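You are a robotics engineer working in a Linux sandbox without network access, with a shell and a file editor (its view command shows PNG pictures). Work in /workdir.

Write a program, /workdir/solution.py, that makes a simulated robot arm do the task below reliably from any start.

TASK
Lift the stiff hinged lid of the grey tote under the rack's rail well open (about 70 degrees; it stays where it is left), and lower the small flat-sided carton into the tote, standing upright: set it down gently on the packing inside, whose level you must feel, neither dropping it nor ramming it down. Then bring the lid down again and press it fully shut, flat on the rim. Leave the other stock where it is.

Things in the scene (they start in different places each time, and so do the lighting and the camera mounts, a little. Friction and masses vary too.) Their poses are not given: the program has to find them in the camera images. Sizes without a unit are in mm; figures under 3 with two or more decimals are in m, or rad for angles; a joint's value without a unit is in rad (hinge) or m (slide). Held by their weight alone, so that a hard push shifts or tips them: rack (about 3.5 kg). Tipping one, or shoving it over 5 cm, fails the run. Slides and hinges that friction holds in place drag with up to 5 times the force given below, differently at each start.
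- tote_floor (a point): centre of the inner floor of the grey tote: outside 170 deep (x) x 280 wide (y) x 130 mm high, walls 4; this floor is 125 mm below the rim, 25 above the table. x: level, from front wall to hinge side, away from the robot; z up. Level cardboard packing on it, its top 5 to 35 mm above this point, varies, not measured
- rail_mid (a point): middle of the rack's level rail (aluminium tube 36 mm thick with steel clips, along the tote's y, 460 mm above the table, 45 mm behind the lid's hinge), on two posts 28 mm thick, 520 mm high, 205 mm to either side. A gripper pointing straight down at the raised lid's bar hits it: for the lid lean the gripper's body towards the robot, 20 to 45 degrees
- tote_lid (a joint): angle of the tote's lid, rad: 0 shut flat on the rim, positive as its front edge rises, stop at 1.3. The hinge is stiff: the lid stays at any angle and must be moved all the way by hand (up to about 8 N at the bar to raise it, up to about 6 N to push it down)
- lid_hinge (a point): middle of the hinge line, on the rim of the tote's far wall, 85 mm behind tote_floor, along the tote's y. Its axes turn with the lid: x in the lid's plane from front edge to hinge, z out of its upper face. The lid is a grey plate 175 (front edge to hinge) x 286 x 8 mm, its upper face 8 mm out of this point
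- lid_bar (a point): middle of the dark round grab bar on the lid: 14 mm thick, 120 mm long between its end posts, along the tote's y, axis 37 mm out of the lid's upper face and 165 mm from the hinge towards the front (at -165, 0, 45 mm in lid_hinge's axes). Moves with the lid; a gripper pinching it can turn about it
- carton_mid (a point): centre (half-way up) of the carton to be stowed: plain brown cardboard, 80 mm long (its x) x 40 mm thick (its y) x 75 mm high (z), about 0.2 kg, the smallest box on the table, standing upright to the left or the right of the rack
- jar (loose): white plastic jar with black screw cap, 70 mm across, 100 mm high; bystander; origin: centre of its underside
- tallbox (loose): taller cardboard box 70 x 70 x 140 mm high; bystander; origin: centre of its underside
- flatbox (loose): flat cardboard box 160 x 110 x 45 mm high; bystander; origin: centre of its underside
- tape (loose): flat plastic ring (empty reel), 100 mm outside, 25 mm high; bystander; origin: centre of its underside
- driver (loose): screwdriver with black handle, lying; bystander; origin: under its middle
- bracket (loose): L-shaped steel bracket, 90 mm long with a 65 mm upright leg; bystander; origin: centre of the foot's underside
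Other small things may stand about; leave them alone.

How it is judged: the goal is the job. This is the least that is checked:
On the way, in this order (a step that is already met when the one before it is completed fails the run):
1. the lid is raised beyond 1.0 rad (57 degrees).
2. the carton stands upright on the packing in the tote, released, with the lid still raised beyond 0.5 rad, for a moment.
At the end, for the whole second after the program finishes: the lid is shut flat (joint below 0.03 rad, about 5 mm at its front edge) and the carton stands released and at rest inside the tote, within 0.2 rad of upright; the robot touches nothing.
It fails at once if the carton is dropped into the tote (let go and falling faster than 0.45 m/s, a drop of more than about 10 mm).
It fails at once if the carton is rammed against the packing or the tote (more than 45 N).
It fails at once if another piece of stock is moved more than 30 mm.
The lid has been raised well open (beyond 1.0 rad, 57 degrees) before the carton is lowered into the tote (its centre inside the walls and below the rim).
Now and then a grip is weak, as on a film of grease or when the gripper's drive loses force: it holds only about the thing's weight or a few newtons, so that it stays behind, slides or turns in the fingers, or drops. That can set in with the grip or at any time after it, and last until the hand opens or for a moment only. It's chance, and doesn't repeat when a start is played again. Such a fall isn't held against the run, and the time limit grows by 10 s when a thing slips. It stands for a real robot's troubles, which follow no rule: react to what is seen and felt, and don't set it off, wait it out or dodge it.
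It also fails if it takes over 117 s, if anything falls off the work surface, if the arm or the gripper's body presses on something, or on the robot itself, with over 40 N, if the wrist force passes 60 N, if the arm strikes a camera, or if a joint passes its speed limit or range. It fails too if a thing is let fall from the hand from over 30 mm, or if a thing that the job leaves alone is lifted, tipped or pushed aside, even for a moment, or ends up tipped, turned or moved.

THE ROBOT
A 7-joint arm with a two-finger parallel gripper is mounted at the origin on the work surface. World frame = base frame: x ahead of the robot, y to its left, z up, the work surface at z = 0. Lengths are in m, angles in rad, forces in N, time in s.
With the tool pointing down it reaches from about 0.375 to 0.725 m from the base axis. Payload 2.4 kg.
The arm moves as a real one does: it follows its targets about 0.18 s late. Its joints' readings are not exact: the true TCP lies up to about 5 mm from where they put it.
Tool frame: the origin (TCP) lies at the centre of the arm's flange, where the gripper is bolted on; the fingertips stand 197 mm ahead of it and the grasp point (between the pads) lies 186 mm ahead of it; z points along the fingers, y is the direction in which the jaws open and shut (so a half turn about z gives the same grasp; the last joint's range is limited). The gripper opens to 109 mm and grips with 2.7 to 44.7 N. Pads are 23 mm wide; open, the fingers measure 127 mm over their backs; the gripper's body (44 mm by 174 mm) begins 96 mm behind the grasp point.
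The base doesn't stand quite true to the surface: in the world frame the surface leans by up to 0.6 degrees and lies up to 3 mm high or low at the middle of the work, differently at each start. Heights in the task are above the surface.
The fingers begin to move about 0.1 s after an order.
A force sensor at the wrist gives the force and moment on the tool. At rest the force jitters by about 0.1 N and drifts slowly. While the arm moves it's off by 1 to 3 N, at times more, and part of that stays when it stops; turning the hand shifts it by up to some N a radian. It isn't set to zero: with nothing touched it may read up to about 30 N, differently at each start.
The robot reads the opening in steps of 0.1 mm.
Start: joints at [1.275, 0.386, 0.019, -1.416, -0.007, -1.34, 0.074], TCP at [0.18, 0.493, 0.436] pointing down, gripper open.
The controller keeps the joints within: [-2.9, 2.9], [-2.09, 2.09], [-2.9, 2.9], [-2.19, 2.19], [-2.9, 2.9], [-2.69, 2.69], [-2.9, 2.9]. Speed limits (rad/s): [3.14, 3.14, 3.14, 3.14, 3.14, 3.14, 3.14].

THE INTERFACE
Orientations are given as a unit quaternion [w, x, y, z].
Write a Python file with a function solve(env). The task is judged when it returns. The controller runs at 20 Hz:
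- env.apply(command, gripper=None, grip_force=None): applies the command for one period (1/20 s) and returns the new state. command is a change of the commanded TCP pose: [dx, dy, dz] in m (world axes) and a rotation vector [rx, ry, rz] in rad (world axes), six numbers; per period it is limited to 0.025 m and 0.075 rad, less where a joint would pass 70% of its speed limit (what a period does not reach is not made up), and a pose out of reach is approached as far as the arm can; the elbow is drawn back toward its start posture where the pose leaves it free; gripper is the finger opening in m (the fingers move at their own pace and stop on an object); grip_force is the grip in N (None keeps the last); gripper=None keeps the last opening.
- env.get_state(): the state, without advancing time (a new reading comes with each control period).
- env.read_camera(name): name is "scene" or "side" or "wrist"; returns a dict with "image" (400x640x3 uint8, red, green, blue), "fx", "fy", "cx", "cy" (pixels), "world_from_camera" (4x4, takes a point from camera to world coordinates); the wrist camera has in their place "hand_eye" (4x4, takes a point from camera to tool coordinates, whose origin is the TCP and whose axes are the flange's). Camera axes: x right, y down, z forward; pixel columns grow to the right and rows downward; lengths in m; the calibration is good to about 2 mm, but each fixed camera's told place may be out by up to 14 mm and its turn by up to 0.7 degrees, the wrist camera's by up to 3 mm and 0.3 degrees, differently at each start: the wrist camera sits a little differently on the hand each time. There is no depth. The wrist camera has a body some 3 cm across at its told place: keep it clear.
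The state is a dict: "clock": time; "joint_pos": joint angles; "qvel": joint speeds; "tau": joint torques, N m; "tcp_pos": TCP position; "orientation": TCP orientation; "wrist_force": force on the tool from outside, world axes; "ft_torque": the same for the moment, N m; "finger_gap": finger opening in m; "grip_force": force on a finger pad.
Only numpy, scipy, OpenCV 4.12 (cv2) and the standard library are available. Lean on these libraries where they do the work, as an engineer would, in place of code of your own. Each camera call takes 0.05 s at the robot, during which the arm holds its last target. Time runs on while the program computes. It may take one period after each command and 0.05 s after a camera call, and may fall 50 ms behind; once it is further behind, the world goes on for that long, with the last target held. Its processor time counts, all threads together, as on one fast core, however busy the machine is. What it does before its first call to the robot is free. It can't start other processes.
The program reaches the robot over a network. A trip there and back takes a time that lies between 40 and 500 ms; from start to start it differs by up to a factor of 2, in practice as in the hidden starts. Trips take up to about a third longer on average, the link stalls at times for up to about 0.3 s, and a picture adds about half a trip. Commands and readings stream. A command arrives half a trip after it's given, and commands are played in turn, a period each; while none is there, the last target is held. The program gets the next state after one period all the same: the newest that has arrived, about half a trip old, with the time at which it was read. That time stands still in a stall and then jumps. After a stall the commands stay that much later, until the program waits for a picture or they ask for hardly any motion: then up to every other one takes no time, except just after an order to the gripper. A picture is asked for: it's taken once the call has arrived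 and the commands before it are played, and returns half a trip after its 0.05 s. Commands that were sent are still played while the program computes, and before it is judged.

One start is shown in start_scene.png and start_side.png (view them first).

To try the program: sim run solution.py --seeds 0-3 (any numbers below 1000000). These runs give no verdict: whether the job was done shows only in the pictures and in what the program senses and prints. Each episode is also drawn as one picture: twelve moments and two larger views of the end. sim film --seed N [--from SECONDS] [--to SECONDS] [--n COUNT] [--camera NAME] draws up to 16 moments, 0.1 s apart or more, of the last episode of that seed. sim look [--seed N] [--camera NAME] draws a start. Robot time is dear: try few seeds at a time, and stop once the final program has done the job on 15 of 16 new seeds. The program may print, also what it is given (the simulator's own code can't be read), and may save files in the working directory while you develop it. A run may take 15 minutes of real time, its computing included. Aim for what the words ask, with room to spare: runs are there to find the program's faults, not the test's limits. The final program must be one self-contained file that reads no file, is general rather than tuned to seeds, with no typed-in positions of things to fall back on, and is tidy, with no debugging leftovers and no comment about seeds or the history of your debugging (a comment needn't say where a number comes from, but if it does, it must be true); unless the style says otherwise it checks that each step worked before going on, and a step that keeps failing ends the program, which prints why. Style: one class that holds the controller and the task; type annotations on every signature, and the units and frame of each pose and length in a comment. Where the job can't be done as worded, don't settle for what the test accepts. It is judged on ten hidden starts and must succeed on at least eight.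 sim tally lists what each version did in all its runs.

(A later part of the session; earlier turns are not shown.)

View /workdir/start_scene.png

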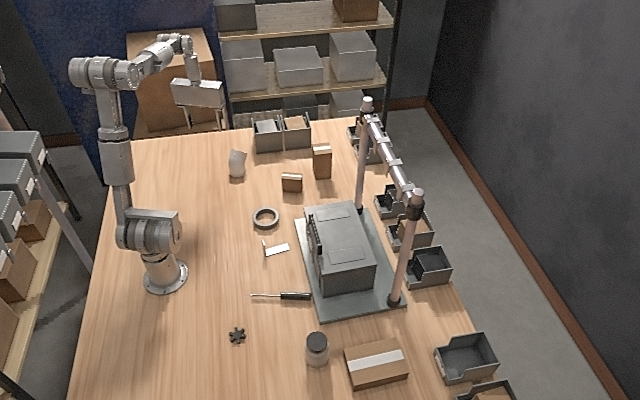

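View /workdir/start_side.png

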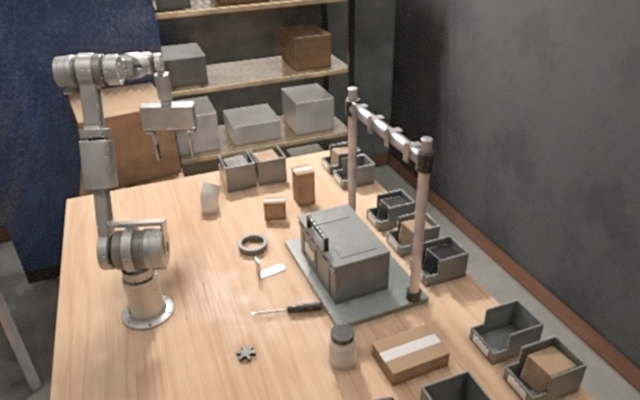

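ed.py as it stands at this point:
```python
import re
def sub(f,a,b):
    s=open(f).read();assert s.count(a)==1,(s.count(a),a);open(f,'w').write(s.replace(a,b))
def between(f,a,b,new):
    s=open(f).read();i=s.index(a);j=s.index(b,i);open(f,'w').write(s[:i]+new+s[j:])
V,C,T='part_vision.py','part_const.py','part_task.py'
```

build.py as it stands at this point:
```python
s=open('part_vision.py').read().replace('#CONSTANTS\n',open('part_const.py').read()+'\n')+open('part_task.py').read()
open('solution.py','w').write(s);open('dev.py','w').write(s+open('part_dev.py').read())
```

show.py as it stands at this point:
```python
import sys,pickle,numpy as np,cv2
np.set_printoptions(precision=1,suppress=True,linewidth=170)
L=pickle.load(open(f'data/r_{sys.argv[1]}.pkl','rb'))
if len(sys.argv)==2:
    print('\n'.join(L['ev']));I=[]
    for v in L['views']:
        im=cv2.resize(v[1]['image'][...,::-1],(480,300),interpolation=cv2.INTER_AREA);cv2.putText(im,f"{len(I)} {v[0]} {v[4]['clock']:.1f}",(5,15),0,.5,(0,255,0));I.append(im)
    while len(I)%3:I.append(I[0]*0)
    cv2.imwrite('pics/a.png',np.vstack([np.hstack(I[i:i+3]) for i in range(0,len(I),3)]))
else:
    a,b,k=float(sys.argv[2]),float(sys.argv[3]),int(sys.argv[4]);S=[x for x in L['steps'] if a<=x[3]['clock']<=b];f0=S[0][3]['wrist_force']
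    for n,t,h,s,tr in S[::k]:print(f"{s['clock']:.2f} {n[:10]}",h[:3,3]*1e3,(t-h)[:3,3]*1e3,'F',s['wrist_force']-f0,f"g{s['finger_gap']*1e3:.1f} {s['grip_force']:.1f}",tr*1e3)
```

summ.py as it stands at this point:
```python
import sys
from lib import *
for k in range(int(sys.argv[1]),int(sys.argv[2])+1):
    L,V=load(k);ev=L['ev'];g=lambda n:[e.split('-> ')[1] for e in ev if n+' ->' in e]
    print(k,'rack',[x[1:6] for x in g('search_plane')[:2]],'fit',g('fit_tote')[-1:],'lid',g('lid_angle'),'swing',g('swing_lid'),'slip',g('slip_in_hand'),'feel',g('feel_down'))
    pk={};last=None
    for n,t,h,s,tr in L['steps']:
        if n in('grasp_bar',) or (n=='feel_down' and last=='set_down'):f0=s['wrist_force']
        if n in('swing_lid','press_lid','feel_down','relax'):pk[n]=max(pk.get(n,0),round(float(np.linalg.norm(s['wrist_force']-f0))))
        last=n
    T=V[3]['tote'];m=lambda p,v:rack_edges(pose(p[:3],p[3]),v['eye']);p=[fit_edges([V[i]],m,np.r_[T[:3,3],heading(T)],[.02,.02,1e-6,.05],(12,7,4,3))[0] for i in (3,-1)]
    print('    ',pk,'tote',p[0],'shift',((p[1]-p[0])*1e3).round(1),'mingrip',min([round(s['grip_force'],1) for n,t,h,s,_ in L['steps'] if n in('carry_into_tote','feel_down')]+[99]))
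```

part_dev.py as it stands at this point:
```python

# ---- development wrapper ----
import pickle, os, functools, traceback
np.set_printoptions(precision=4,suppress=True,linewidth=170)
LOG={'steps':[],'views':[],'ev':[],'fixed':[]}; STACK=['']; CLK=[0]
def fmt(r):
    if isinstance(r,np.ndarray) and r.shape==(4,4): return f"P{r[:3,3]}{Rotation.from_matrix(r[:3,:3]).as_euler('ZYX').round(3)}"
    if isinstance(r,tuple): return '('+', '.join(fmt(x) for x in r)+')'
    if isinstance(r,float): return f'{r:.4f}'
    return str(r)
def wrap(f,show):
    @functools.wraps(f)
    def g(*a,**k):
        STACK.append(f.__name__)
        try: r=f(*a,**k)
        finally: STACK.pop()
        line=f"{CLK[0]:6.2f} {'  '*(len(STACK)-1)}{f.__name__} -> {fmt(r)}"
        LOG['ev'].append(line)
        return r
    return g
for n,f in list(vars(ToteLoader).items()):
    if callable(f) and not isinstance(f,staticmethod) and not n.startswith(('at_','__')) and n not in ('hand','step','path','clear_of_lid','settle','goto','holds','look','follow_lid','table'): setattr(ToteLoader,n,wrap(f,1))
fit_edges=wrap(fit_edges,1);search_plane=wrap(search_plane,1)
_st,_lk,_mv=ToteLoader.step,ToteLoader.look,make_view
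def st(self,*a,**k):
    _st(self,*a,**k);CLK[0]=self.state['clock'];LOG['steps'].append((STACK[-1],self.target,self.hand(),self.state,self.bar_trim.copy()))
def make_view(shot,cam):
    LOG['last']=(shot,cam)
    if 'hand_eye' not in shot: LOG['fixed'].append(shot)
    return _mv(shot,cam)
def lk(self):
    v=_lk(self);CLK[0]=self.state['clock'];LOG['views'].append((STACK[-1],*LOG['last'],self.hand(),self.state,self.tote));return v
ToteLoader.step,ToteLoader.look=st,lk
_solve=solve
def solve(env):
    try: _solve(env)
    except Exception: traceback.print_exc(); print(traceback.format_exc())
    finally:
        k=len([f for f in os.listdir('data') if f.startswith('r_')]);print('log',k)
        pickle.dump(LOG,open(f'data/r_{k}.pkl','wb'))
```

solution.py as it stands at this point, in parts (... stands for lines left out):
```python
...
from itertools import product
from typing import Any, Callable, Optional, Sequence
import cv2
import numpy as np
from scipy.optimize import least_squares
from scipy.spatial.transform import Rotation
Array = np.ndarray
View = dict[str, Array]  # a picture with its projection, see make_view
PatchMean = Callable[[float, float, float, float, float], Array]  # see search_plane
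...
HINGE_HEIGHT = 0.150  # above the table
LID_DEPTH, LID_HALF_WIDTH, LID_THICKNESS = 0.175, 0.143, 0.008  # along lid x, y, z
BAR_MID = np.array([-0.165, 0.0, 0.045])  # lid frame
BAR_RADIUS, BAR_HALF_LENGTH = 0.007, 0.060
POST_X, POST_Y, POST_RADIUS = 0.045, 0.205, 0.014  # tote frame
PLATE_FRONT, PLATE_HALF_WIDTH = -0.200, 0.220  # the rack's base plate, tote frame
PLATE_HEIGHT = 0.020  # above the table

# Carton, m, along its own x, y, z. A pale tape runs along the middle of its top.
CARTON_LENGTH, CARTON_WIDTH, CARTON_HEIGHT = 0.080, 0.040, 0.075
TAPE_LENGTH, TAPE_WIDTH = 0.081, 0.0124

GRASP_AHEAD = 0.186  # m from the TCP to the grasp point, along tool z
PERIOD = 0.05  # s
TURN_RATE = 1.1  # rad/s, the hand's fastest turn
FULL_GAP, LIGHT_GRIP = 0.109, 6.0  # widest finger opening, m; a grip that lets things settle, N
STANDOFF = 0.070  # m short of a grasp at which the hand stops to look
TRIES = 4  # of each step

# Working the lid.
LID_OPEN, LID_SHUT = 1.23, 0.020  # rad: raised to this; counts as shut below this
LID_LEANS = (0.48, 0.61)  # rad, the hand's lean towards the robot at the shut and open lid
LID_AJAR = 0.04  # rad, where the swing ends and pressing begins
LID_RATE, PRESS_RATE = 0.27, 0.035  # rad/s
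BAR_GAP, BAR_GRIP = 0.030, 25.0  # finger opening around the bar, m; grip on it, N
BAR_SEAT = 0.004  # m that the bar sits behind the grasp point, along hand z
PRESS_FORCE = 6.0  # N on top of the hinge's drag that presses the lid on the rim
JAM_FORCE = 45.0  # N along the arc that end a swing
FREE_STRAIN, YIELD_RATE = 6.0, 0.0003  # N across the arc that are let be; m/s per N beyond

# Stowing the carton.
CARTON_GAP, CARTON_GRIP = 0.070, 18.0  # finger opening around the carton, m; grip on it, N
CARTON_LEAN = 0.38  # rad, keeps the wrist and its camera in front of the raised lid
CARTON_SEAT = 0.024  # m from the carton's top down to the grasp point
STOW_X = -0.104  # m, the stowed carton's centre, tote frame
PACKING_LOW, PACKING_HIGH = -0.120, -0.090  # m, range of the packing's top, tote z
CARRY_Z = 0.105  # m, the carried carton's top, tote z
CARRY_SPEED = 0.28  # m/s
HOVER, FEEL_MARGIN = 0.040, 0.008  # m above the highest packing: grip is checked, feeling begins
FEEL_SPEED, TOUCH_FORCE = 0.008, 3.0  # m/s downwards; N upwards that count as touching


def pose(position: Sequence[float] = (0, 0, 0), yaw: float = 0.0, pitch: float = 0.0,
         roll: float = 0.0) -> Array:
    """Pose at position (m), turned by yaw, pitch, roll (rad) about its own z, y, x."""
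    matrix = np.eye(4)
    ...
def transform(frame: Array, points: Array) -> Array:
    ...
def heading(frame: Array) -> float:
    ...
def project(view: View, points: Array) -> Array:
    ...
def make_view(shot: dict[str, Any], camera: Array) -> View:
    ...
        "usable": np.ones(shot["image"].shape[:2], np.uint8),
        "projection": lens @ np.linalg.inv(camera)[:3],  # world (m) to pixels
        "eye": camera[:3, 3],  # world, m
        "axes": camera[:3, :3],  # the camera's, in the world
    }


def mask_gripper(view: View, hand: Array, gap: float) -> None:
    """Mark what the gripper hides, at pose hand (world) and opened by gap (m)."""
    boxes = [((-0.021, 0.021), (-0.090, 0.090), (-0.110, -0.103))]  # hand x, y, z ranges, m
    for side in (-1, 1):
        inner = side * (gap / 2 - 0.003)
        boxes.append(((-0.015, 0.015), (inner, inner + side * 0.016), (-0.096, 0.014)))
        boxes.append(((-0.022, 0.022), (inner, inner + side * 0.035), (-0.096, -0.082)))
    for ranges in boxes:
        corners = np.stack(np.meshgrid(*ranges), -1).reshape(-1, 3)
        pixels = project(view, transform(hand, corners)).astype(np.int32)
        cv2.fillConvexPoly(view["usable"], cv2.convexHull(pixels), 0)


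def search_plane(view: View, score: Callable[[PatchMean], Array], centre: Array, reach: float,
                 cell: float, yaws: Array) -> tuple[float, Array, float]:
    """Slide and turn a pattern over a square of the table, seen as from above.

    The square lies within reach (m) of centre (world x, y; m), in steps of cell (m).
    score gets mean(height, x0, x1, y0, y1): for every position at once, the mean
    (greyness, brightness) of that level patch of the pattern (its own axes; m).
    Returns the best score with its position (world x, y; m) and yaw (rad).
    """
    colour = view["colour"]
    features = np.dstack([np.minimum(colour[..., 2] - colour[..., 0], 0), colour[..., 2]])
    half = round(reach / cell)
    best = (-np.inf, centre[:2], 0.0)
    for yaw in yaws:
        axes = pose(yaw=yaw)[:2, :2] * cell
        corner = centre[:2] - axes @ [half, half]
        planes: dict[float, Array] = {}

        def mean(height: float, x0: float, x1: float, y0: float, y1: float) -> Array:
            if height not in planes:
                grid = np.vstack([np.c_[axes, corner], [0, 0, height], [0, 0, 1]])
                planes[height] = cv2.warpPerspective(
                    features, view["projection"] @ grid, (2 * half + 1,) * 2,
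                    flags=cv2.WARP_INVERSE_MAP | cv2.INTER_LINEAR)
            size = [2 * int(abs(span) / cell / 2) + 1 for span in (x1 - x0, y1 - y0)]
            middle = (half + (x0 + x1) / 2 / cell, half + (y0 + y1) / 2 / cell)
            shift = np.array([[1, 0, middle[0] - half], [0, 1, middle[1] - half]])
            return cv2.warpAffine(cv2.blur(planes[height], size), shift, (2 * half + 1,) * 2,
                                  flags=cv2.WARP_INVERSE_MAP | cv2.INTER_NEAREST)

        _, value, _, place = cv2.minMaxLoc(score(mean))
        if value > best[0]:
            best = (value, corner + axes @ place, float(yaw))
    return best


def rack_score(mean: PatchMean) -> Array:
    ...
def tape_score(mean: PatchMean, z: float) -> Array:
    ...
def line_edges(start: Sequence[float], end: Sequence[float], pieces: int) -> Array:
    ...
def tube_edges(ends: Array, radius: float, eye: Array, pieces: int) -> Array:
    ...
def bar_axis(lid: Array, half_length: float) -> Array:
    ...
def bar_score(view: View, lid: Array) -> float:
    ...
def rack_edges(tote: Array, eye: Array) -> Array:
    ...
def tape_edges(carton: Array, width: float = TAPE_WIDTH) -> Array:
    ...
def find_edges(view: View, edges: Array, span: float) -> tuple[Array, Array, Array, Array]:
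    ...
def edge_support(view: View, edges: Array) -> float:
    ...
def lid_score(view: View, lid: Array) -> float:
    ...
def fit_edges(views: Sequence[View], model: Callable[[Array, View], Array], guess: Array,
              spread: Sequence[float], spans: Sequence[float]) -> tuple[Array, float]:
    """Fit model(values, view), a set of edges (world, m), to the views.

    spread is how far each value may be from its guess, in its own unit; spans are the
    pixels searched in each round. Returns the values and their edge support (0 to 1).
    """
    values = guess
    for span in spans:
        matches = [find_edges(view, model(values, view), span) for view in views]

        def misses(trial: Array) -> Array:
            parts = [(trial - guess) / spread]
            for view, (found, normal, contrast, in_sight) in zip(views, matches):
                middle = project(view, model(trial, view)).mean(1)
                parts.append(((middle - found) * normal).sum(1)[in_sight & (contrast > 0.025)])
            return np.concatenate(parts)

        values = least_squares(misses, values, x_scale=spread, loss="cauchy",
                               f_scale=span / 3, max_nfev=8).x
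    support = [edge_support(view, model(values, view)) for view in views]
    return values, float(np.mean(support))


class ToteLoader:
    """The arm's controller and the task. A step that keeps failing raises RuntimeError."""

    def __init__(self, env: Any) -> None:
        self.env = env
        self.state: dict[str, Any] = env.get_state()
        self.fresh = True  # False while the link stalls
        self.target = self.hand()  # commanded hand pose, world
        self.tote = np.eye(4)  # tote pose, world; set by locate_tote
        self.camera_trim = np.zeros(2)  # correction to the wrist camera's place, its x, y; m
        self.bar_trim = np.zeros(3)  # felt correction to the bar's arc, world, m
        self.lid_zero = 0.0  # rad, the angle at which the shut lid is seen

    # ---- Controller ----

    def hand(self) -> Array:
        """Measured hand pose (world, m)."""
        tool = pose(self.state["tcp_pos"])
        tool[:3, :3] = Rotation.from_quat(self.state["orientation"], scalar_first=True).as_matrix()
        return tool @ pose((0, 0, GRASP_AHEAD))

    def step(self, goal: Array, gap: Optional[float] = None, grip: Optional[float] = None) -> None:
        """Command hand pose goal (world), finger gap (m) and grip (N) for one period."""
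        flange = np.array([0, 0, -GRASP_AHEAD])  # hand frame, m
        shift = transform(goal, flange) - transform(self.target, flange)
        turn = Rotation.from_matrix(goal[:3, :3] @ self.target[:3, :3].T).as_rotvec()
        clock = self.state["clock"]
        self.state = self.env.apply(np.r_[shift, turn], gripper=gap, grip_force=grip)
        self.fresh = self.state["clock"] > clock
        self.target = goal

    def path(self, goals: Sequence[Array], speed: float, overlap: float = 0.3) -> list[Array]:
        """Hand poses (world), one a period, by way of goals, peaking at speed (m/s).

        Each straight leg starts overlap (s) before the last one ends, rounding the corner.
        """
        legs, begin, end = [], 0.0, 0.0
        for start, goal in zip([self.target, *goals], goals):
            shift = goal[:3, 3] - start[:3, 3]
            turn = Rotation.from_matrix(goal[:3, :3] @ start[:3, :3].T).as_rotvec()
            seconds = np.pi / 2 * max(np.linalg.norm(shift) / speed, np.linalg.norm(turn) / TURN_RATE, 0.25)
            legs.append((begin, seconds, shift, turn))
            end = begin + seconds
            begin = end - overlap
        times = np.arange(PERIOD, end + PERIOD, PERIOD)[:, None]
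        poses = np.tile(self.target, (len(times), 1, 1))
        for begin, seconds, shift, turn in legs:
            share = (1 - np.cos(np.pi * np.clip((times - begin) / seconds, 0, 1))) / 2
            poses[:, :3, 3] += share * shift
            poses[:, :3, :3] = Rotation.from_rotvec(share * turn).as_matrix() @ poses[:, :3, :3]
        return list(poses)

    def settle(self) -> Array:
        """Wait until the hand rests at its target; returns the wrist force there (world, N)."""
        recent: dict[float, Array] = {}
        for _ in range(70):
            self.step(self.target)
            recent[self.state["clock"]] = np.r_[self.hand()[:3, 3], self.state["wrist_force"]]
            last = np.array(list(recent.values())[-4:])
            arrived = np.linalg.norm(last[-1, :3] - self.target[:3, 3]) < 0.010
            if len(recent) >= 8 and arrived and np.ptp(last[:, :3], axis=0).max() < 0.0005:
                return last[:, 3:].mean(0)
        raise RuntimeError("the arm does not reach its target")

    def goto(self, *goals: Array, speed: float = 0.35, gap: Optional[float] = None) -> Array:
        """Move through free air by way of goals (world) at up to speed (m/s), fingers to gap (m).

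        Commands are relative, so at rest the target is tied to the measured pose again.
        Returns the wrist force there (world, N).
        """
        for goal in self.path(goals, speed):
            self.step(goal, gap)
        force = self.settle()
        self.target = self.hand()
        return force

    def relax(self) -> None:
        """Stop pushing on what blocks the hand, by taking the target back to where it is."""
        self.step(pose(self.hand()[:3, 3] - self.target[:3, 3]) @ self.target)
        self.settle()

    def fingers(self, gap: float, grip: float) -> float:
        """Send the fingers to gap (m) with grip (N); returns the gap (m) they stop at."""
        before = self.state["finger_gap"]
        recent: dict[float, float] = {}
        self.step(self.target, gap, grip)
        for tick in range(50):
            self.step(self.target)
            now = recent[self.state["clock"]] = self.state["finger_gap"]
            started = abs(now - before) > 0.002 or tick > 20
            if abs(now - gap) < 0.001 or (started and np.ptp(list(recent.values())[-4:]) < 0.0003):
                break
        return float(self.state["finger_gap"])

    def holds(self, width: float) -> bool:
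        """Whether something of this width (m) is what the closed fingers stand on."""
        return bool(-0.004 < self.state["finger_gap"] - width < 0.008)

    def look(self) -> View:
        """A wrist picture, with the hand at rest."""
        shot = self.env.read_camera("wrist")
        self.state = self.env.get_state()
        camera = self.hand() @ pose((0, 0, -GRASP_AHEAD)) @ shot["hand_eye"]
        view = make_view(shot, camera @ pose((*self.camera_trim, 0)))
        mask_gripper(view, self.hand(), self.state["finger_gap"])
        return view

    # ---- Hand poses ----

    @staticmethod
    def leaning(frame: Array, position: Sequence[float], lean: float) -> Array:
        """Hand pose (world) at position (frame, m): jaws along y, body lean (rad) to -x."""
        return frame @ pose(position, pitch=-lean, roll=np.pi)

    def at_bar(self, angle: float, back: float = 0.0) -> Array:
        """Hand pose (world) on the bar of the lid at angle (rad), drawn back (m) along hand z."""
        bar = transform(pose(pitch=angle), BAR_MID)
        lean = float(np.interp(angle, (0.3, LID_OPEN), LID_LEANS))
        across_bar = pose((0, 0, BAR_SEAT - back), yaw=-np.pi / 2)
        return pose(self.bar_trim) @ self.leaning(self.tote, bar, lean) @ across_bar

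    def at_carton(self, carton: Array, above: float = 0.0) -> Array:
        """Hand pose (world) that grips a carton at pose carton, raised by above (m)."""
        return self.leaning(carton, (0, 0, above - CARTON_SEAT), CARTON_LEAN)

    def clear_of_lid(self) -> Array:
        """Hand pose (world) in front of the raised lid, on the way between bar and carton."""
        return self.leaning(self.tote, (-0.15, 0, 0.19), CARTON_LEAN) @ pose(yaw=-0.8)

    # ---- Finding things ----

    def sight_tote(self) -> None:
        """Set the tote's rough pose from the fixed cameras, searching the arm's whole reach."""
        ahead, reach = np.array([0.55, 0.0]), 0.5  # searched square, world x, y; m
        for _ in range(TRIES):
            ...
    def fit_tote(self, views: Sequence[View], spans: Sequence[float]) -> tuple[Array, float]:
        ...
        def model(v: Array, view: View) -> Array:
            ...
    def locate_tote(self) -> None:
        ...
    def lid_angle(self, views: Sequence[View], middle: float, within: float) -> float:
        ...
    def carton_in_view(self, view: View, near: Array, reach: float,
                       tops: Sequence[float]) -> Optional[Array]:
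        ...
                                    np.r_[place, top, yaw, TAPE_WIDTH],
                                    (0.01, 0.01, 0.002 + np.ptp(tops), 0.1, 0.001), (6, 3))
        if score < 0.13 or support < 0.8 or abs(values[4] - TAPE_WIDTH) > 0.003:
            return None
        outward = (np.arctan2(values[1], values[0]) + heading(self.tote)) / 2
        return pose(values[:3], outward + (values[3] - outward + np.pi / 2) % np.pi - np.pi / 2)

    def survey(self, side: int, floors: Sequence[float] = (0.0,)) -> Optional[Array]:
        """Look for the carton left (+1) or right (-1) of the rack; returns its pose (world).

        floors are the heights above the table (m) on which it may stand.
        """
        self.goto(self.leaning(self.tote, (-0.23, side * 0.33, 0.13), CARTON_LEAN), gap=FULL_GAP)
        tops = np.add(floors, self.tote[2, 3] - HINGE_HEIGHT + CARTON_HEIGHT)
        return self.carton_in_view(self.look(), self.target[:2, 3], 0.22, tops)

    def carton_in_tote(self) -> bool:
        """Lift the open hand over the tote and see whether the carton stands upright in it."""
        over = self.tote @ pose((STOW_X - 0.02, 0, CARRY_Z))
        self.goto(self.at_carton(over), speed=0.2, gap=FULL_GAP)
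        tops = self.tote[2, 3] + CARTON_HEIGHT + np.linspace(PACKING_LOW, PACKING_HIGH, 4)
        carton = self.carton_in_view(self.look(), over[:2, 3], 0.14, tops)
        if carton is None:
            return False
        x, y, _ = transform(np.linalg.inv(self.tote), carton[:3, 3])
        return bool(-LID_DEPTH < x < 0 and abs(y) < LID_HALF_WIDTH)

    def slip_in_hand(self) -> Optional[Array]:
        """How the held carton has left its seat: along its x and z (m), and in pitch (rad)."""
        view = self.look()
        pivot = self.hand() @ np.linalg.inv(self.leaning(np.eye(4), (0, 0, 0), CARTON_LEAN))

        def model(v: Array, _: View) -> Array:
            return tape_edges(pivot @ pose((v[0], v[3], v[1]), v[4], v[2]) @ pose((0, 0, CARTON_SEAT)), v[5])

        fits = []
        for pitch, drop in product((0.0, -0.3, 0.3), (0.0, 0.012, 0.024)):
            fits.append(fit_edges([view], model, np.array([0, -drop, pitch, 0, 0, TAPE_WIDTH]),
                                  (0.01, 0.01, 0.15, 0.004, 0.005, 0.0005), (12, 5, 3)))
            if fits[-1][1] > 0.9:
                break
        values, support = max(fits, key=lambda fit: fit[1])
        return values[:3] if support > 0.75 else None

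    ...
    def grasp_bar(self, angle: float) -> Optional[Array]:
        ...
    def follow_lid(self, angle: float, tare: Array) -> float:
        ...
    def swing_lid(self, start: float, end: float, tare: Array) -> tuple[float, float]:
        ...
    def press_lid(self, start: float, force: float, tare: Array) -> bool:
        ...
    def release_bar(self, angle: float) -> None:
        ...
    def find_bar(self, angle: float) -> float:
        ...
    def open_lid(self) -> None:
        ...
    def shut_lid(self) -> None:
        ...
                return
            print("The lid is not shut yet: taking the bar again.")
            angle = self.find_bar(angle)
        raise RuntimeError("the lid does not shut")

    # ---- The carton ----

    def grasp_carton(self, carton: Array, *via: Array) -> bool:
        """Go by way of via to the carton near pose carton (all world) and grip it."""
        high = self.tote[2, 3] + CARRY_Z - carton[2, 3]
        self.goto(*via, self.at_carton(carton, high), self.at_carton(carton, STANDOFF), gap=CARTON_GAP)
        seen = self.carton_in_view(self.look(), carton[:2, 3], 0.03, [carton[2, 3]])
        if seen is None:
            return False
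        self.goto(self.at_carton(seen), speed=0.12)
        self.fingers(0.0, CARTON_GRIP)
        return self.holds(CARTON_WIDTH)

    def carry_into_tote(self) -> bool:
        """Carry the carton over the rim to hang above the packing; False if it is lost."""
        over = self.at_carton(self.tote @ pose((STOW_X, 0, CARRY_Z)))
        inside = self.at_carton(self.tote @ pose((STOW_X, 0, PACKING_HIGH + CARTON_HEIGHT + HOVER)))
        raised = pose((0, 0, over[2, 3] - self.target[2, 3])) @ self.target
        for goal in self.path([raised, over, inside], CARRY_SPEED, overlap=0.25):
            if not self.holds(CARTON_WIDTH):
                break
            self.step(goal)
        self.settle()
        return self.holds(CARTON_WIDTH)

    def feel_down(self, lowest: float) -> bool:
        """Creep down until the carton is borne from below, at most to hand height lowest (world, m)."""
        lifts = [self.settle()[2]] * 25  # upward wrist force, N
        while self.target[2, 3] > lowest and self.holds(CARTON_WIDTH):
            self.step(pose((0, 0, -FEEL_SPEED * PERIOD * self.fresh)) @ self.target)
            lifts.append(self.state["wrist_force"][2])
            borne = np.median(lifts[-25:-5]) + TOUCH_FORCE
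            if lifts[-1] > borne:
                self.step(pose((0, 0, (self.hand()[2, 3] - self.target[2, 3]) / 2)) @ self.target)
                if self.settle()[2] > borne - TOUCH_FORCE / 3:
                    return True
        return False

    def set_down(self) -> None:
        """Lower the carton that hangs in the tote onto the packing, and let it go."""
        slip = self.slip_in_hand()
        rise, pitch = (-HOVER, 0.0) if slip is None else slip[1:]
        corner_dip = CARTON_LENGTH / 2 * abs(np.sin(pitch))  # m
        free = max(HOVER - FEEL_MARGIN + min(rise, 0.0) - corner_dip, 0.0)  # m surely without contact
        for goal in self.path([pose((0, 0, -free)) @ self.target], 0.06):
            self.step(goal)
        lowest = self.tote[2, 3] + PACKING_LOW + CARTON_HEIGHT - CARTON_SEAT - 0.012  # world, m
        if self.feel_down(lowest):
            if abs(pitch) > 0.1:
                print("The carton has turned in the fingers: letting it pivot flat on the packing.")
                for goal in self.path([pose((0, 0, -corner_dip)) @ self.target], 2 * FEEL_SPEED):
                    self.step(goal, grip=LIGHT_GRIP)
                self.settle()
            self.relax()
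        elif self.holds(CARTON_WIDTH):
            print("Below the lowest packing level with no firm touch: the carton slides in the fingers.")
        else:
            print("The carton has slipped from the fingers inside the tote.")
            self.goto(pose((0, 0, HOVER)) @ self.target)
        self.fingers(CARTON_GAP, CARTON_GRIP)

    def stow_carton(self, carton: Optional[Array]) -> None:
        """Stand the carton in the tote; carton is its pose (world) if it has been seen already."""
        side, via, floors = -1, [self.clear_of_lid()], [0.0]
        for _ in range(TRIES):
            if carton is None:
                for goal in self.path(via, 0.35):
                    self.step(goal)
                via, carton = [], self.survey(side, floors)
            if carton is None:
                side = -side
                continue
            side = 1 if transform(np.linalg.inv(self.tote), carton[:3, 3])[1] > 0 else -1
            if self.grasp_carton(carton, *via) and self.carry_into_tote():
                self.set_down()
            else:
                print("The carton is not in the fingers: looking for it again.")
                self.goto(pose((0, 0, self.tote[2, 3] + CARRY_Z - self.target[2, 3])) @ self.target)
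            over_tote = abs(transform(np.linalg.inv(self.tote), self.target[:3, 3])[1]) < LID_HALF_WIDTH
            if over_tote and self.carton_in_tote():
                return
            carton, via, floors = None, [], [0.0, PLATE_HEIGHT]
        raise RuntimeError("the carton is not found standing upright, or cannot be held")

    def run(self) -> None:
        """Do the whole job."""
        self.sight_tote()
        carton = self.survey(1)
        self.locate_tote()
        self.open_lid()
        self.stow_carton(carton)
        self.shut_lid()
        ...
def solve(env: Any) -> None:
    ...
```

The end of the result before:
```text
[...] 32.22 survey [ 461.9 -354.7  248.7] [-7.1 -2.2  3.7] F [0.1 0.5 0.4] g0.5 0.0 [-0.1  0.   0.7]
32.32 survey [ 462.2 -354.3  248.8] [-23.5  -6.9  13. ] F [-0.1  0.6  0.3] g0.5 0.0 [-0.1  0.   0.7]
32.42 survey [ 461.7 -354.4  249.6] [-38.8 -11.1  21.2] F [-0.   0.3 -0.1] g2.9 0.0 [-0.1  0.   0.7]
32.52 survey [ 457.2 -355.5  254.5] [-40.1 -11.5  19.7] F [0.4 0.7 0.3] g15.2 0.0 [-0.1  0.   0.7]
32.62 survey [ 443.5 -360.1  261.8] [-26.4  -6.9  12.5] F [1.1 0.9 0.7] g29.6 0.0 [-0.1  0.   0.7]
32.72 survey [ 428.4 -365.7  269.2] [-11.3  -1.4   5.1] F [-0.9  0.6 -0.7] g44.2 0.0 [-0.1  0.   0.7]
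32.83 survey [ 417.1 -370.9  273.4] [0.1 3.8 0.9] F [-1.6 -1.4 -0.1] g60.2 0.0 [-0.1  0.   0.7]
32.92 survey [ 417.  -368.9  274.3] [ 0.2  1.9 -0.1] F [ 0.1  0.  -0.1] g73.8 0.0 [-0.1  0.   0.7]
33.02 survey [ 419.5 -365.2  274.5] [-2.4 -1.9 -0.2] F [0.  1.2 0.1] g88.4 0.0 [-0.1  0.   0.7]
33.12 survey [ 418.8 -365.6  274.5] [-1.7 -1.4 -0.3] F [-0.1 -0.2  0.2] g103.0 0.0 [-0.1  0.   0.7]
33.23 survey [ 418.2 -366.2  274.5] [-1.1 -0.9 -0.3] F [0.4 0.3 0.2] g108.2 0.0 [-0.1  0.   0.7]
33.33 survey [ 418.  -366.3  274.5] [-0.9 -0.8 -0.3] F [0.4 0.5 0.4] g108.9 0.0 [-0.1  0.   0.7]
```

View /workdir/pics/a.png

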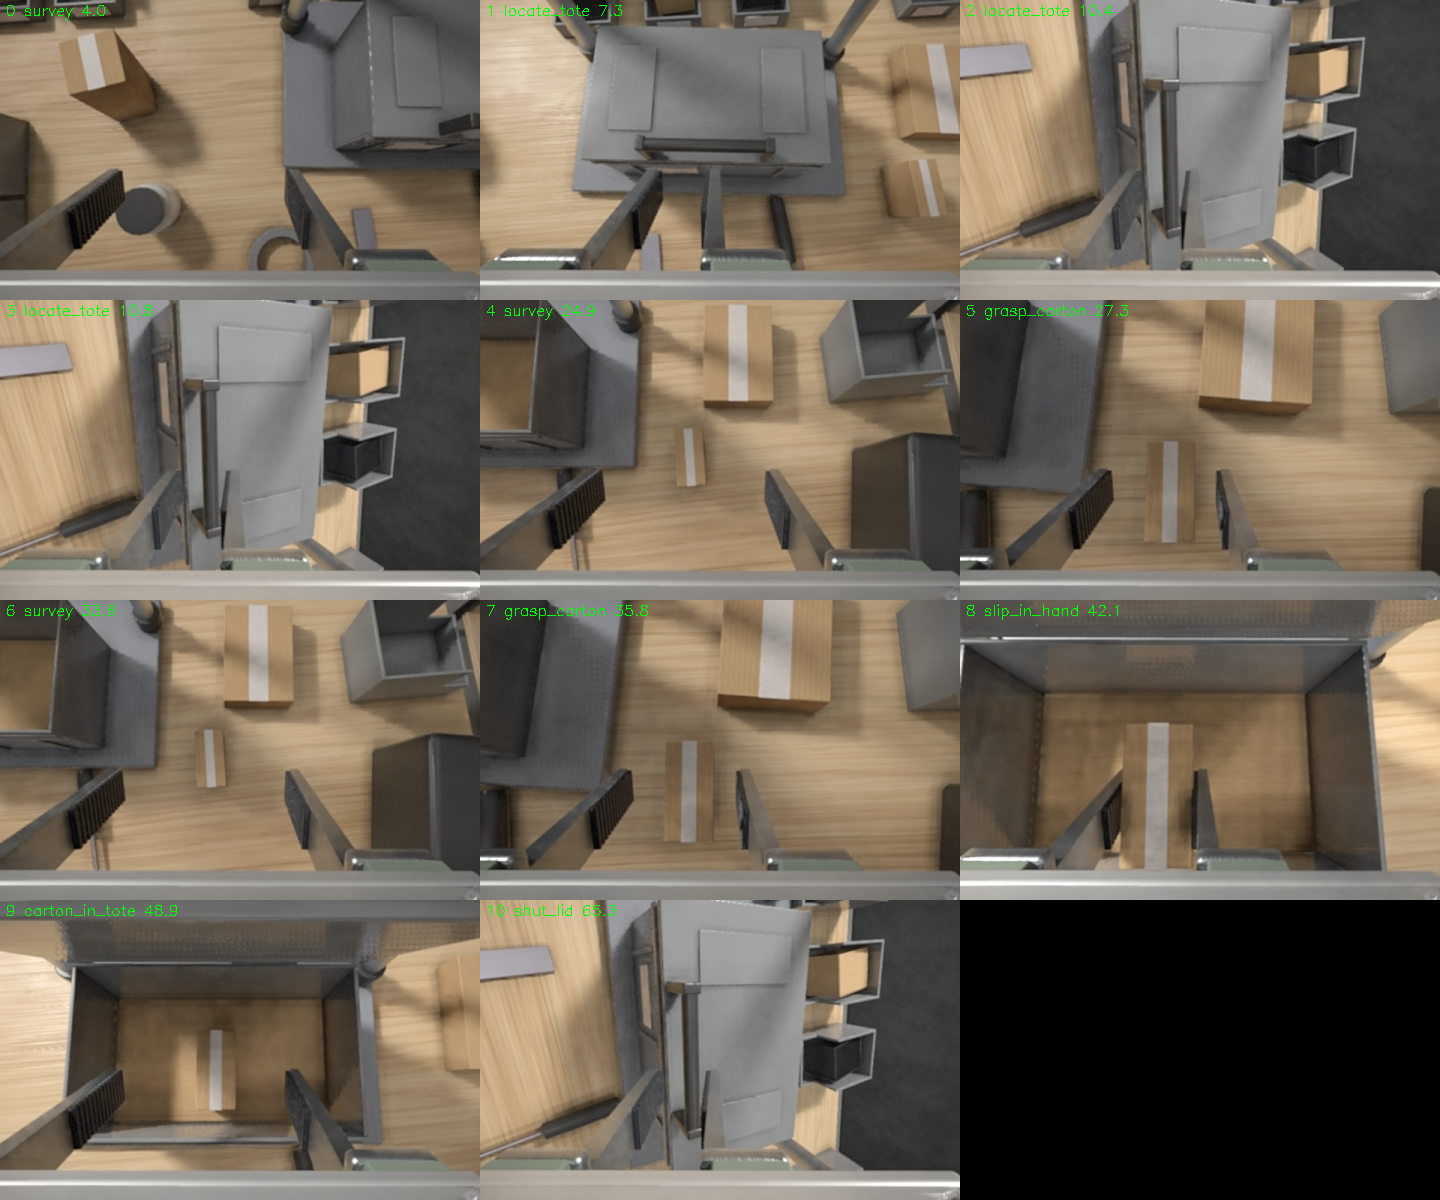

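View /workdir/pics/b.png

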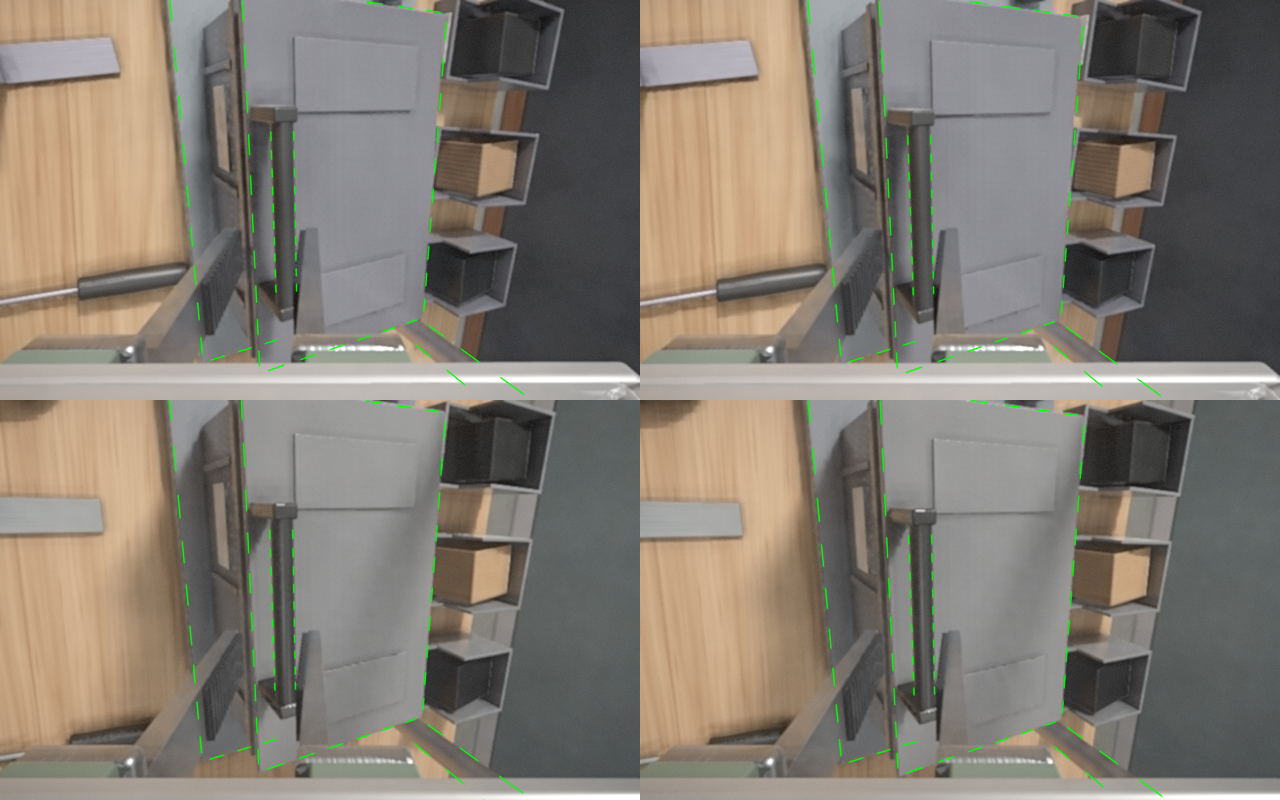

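```bash
cd /workdir; cat > e4.py <<'E'
from ed import *
sub(V,'0.081, 0.0124','0.081, 0.0123')
between(V,'def mask_gripper','def search_plane','''def gripper_boxes(hand: Array, gap: float) -> list[Array]:
    """Points (world, m) filling the gripper's body, fingers and their slides, at gap (m)."""
    boxes = [((-0.022, 0.022), (-0.087, 0.087), (-0.110, -0.100))]  # hand x, y, z ranges, m
    for side in (-1, 1):
        inner = side * (gap / 2 - 0.003)
        boxes.append(((-0.015, 0.015), (inner, inner + side * 0.016), (-0.096, 0.014)))
        boxes.append(((-0.022, 0.022), (inner, inner + side * 0.035), (-0.096, -0.082)))
    grids = [np.meshgrid(*(np.linspace(*span, 4) for span in box)) for box in boxes]
    return [transform(hand, np.stack(grid, -1).reshape(-1, 3)) for grid in grids]


def mask_gripper(view: View, hand: Array, gap: float) -> None:
    """Mark what the gripper hides, at pose hand (world) and opened by gap (m)."""
    for box in gripper_boxes(hand, gap):
        cv2.fillConvexPoly(view["usable"], cv2.convexHull(project(view, box).astype(np.int32)), 0)


''')
sub(C,'0.008, 3.0','0.0055, 3.0')
sub(C,'0.27, 0.035','0.27, 0.022')
sub(C,'LID_AJAR = 0.04','LID_AJAR = 0.03')
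sub(C,'6.0, 0.0003','4.0, 0.0003')
sub(C,'CARRY_Z = 0.105','CARRY_Z = 0.112')
sub(C,'0.040, 0.008','0.045, 0.008')
sub(T,'0.005, 0.0005)','0.005, 0.0002)')
sub(T,'@ self.target], 0.06)','@ self.target], 0.035)')
sub(T,'started = abs(now - before) > 0.002 or tick > 20','started = len(recent) >= 4 and (abs(now - before) > 0.002 or tick > 20)')
between(T,'    def survey','    def slip_in_hand','''    def survey(self, side: int, anew: bool = False) -> Optional[Array]:
        """Look for the carton left (+1) or right (-1) of the rack; returns its pose (world).

        When it is sought anew, it may stand on the rack's plate, and a second viewpoint is tried.
        """
        floors = [0.0, PLATE_HEIGHT] if anew else [0.0]  # m above the table
        tops = np.add(floors, self.tote[2, 3] - HINGE_HEIGHT + CARTON_HEIGHT)  # world z, m
        for x, y in [(-0.23, 0.33), (-0.18, 0.25)][:1 + anew]:  # tote frame, m
            self.goto(self.leaning(self.tote, (x, side * y, 0.13), CARTON_LEAN), gap=FULL_GAP)
            carton = self.carton_in_view(self.look(), self.target[:2, 3], 0.22, tops)
            if carton is not None:
                return carton
        return None

    def carton_in_tote(self) -> bool:
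        """Lift the open hand over the tote and see whether the carton stands upright in it."""
        tops = self.tote[2, 3] + CARTON_HEIGHT + np.linspace(PACKING_LOW, PACKING_HIGH, 4)  # world z, m
        for over in ((-0.125, 0.0, 0.09), (-0.16, 0.04, 0.11)):  # tote frame, m
            self.goto(self.leaning(self.tote, over, CARTON_LEAN), speed=0.2, gap=FULL_GAP)
            carton = self.carton_in_view(self.look(), self.target[:2, 3], 0.16, tops)
            if carton is not None and self.over_tote(carton[:3, 3]):
                return True
        return False

''')
sub(T,'    # ---- Finding things','''    def over_tote(self, points: Array) -> Array:
        """Which points (..., 3; world, m) lie within the tote's outline, seen from above."""
        x, y, _ = transform(np.linalg.inv(self.tote), points).T
        return (-LID_DEPTH < x) & (x < 0) & (np.abs(y) < LID_HALF_WIDTH)

    def plan_grasp(self, carton: Array) -> tuple[Array, float]:
        """Hand pose (world) and finger gap (m) that take a carton at pose carton, clear of the tote."""
        for above, gap in ((0.0, CARTON_GAP), (0.015, CARTON_WIDTH + 0.012)):
            grasp = self.at_carton(carton, above)
            points = np.vstack(gripper_boxes(grasp, gap))
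            if np.all(points[self.over_tote(points), 2] > self.tote[2, 3] + 0.008):
                return grasp, gap
        raise RuntimeError("the carton stands too close to the tote to be grasped")

    # ---- Finding things''')
sub(T,'''        self.goto(self.at_carton(seen), speed=0.12)
''','''        grasp, gap = self.plan_grasp(seen)
        self.goto(grasp, speed=0.12, gap=gap)
''')
between(T,'    def stow_carton','    def run','''    def stow_carton(self, carton: Optional[Array]) -> None:
        """Stand the carton in the tote; carton is its pose (world) if it was seen on the left."""
        side = -1 if carton is None else 1
        self.glide([self.clear_of_lid()], TRAVEL_SPEED)
        for attempt in range(TRIES):
            if carton is None:
                carton = self.survey(side, anew=attempt > 0)
            if carton is None:
                side = -side
                carton = self.survey(side, anew=True)
            if carton is None:
                if attempt > 0:
                    raise RuntimeError("the carton is not seen standing upright anywhere")
                side = -side
                continue
            if self.grasp_carton(carton) and self.carry_into_tote():
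                self.set_down()
            else:
                print("The carton is not in the fingers: looking for it again.")
                self.glide([self.raised(self.tote[2, 3] + CARRY_Z - self.target[2, 3])], CARRY_SPEED, CARTON_GAP)
            if self.over_tote(self.target[:3, 3]) and self.carton_in_tote():
                return
            carton = None
        raise RuntimeError("the carton cannot be held")

''')
sub(T,'''grasp_carton(self, carton: Array, *via: Array) -> bool:
        """Go by way of via to the carton near pose carton (all world) and grip it."""''','''grasp_carton(self, carton: Array) -> bool:
        """Look closely at the carton near pose carton (world) and grip it; False if that fails."""''')
sub(T,'self.goto(*via, self.at_carton','self.goto(self.at_carton')
sub(T,'    def settle(','''    def glide(self, goals: Sequence[Array], speed: float, gap: Optional[float] = None) -> None:
        """Send the hand by way of goals (world) at up to speed (m/s), the fingers to gap (m)."""
        for goal in self.path(goals, speed):
            self.step(goal, gap)

    def settle(''')
sub(T,'''        for goal in self.path(goals, speed):
            self.step(goal, gap)
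        force = self.settle()
        self.target = self.hand()
        return force
''','''        self.glide(goals, speed, gap)
        self.settle()
        self.target = self.hand()
''')
sub(T,'speed: float = 0.35, gap: Optional[float] = None) -> Array:','speed: float = TRAVEL_SPEED, gap: Optional[float] = None) -> None:')
sub(T,'''        Returns the wrist force there (world, N).
''','')
sub(C,"TURN_RATE = 1.1  # rad/s, the hand's fastest turn","TRAVEL_SPEED, TURN_RATE = 0.35, 1.1  # the hand's fastest motion, m/s and rad/s")
sub(T,'    def at_bar(','''    def raised(self, height: float) -> Array:
        """The commanded hand pose (world), raised by height (m)."""
        return pose((0, 0, height)) @ self.target

    def at_bar(''')
sub(T,'raised = pose((0, 0, over[2, 3] - self.target[2, 3])) @ self.target','lifted = self.raised(over[2, 3] - self.target[2, 3])')
sub(T,'[raised, over','[lifted, over')
sub(T,'pose((0, 0, -FEEL_SPEED * PERIOD * self.fresh)) @ self.target','self.raised(-FEEL_SPEED * PERIOD * self.fresh)')
sub(T,'pose((0, 0, (self.hand()[2, 3] - self.target[2, 3]) / 2)) @ self.target','self.raised((self.hand()[2, 3] - self.target[2, 3]) / 2)')
sub(T,'''        for goal in self.path([pose((0, 0, -free)) @ self.target], 0.035):
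            self.step(goal)
''','''        self.glide([self.raised(-free)], 0.035)
''')
sub(T,'''                for goal in self.path([pose((0, 0, -corner_dip)) @ self.target], 2 * FEEL_SPEED):
                    self.step(goal, grip=LIGHT_GRIP)
''','''                self.step(self.target, grip=LIGHT_GRIP)
                self.glide([self.raised(-corner_dip)], 2 * FEEL_SPEED)
''')
sub(T,'pose((0, 0, HOVER)) @ self.target','self.raised(HOVER)')
E
python3 e4.py; sed -i "s/'hand','step','path'/'hand','step','glide','raised','over_tote','path'/" part_dev.py; python3 build.py
cat > inj.py <<'E'
import sys
src=open('dev.py').read()+'''
FAULTS=%s
class Faulty:
    def __init__(s,e): s.e=e;s.n={};s.get_state=e.get_state;s.read_camera=e.read_camera
    def apply(s,c,gripper=None,grip_force=None):
        key=(STACK[2] if len(STACK)>2 else '',STACK[-1]);s.n[key]=s.n.get(key,0)+1
        for f in FAULTS:
            if f[0]==key and s.n[key]==f[1]: gripper=f[2];f.append(f[3])
            elif len(f)==5:
                f[4]-=1
                if gripper is not None: f[4]=-1
                if f[4]==0: gripper=0.0
        return s.e.apply(c,gripper=gripper,grip_force=grip_force)
_s2=solve
def solve(env): _s2(Faulty(env))
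'''%sys.argv[1]
open('devf.py','w').write(src)
E
python3 inj.py "[[('open_lid','swing_lid'),45,.04,20],[('shut_lid','swing_lid'),20,.04,20],[('stow_carton','carry_into_tote'),66,.06,8]]"; sim run devf.py --seeds 10; python3 show.py 10 | grep -v -e search_plane -e fit_edges -e relax; python3 summ.py 10 10
```

View /workdir/pics/a.png

```text
seed 10: ran (68.03 s, 2.04 s of it while the program computed)
  peaks (forces smoothed over 0.04 s; joint_speed as a share of its limit): {'wrist_N': 19.5, 'joint_speed': 0.57}
  printed:
    The lid has not come all the way up: taking the bar again.
    The carton is not in the fingers: looking for it again.
    The lid is not shut yet: taking the bar again.
    Done: the carton stands in the tote and the lid is shut.
    log 10
seed 10 drawn, picture: /workdir/pics/film_14_10.png
1 run
  0.00   sight_tote -> None
  3.72     carton_in_view -> P[0.4827 0.3562 0.0728][-0.047  0.     0.   ]
  3.72   survey -> P[0.4827 0.3562 0.0728][-0.047  0.     0.   ]
  7.66     fit_tote -> ([-0. -0.], 0.8524)
 10.93     fit_tote -> ([ 0.0006 -0.0021], 0.7108)
 11.35     lid_angle -> 0.0102
 11.35   locate_tote -> None
 13.60       fingers -> 0.0138
 13.65     grasp_bar -> [ 4.7196 19.2164 10.9092]
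 16.25     swing_lid -> (0.6297, -8.4545)
 17.30       fingers -> 0.0306
 18.75     release_bar -> None
 21.31       lid_angle -> 0.5677
 22.73     find_bar -> 0.5677
 24.98       fingers -> 0.0138
 25.03     grasp_bar -> [ 5.0219 19.1873 10.5413]
 27.93     swing_lid -> (1.2300, -7.5397)
 29.43       fingers -> 0.0294
 30.78     release_bar -> None
 30.78   open_lid -> None
 35.42       carton_in_view -> P[0.4845 0.355  0.073 ][-0.045  0.     0.   ]
 35.42       plan_grasp -> (P[0.4845 0.355  0.049 ][-0.045 -0.38   3.142], 0.0700)
 37.67       fingers -> 0.0399
 37.67     grasp_carton -> True
 42.02     carry_into_tote -> False
 43.93       carton_in_view -> P[ 0.5688 -0.0168  0.119 ][0.094 0.    0.   ]
 43.93     carton_in_tote -> True
 43.93   stow_carton -> None
 49.43       fingers -> 0.0134
 49.48     grasp_bar -> [ 5.4023 19.2943 10.633 ]
 50.83     swing_lid -> (0.9378, 6.0617)
 51.28       fingers -> 0.0306
 52.63     release_bar -> None
 54.24       lid_angle -> 0.9658
 55.69     find_bar -> 0.9658
 57.94       fingers -> 0.0138
 57.99     grasp_bar -> [ 4.9039 19.0046 10.6474]
 61.89     swing_lid -> (0.0300, 5.3657)
 63.89     press_lid -> True
 64.84       fingers -> 0.0291
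 66.19     release_bar -> None
 66.53     lid_angle -> 0.0067
 66.53   shut_lid -> None
 66.53 run -> None
10 rack ['0.116', '0.089'] fit ['([ 0.0006 -0.0021], 0.7108)'] lid ['0.0102', '0.5677', '0.9658', '0.0067'] swing ['(0.6297, -8.4545)', '(1.2300, -7.5397)', '(0.9378, 6.0617)', '(0.0300, 5.3657)'] slip [] feel []
     {'swing_lid': 18, 'relax': 20, 'press_lid': 16} tote [ 0.6699 -0.0056  0.1446  0.0911] shift [-0.2  0.3 -0.   5.6] mingrip 0.0
```

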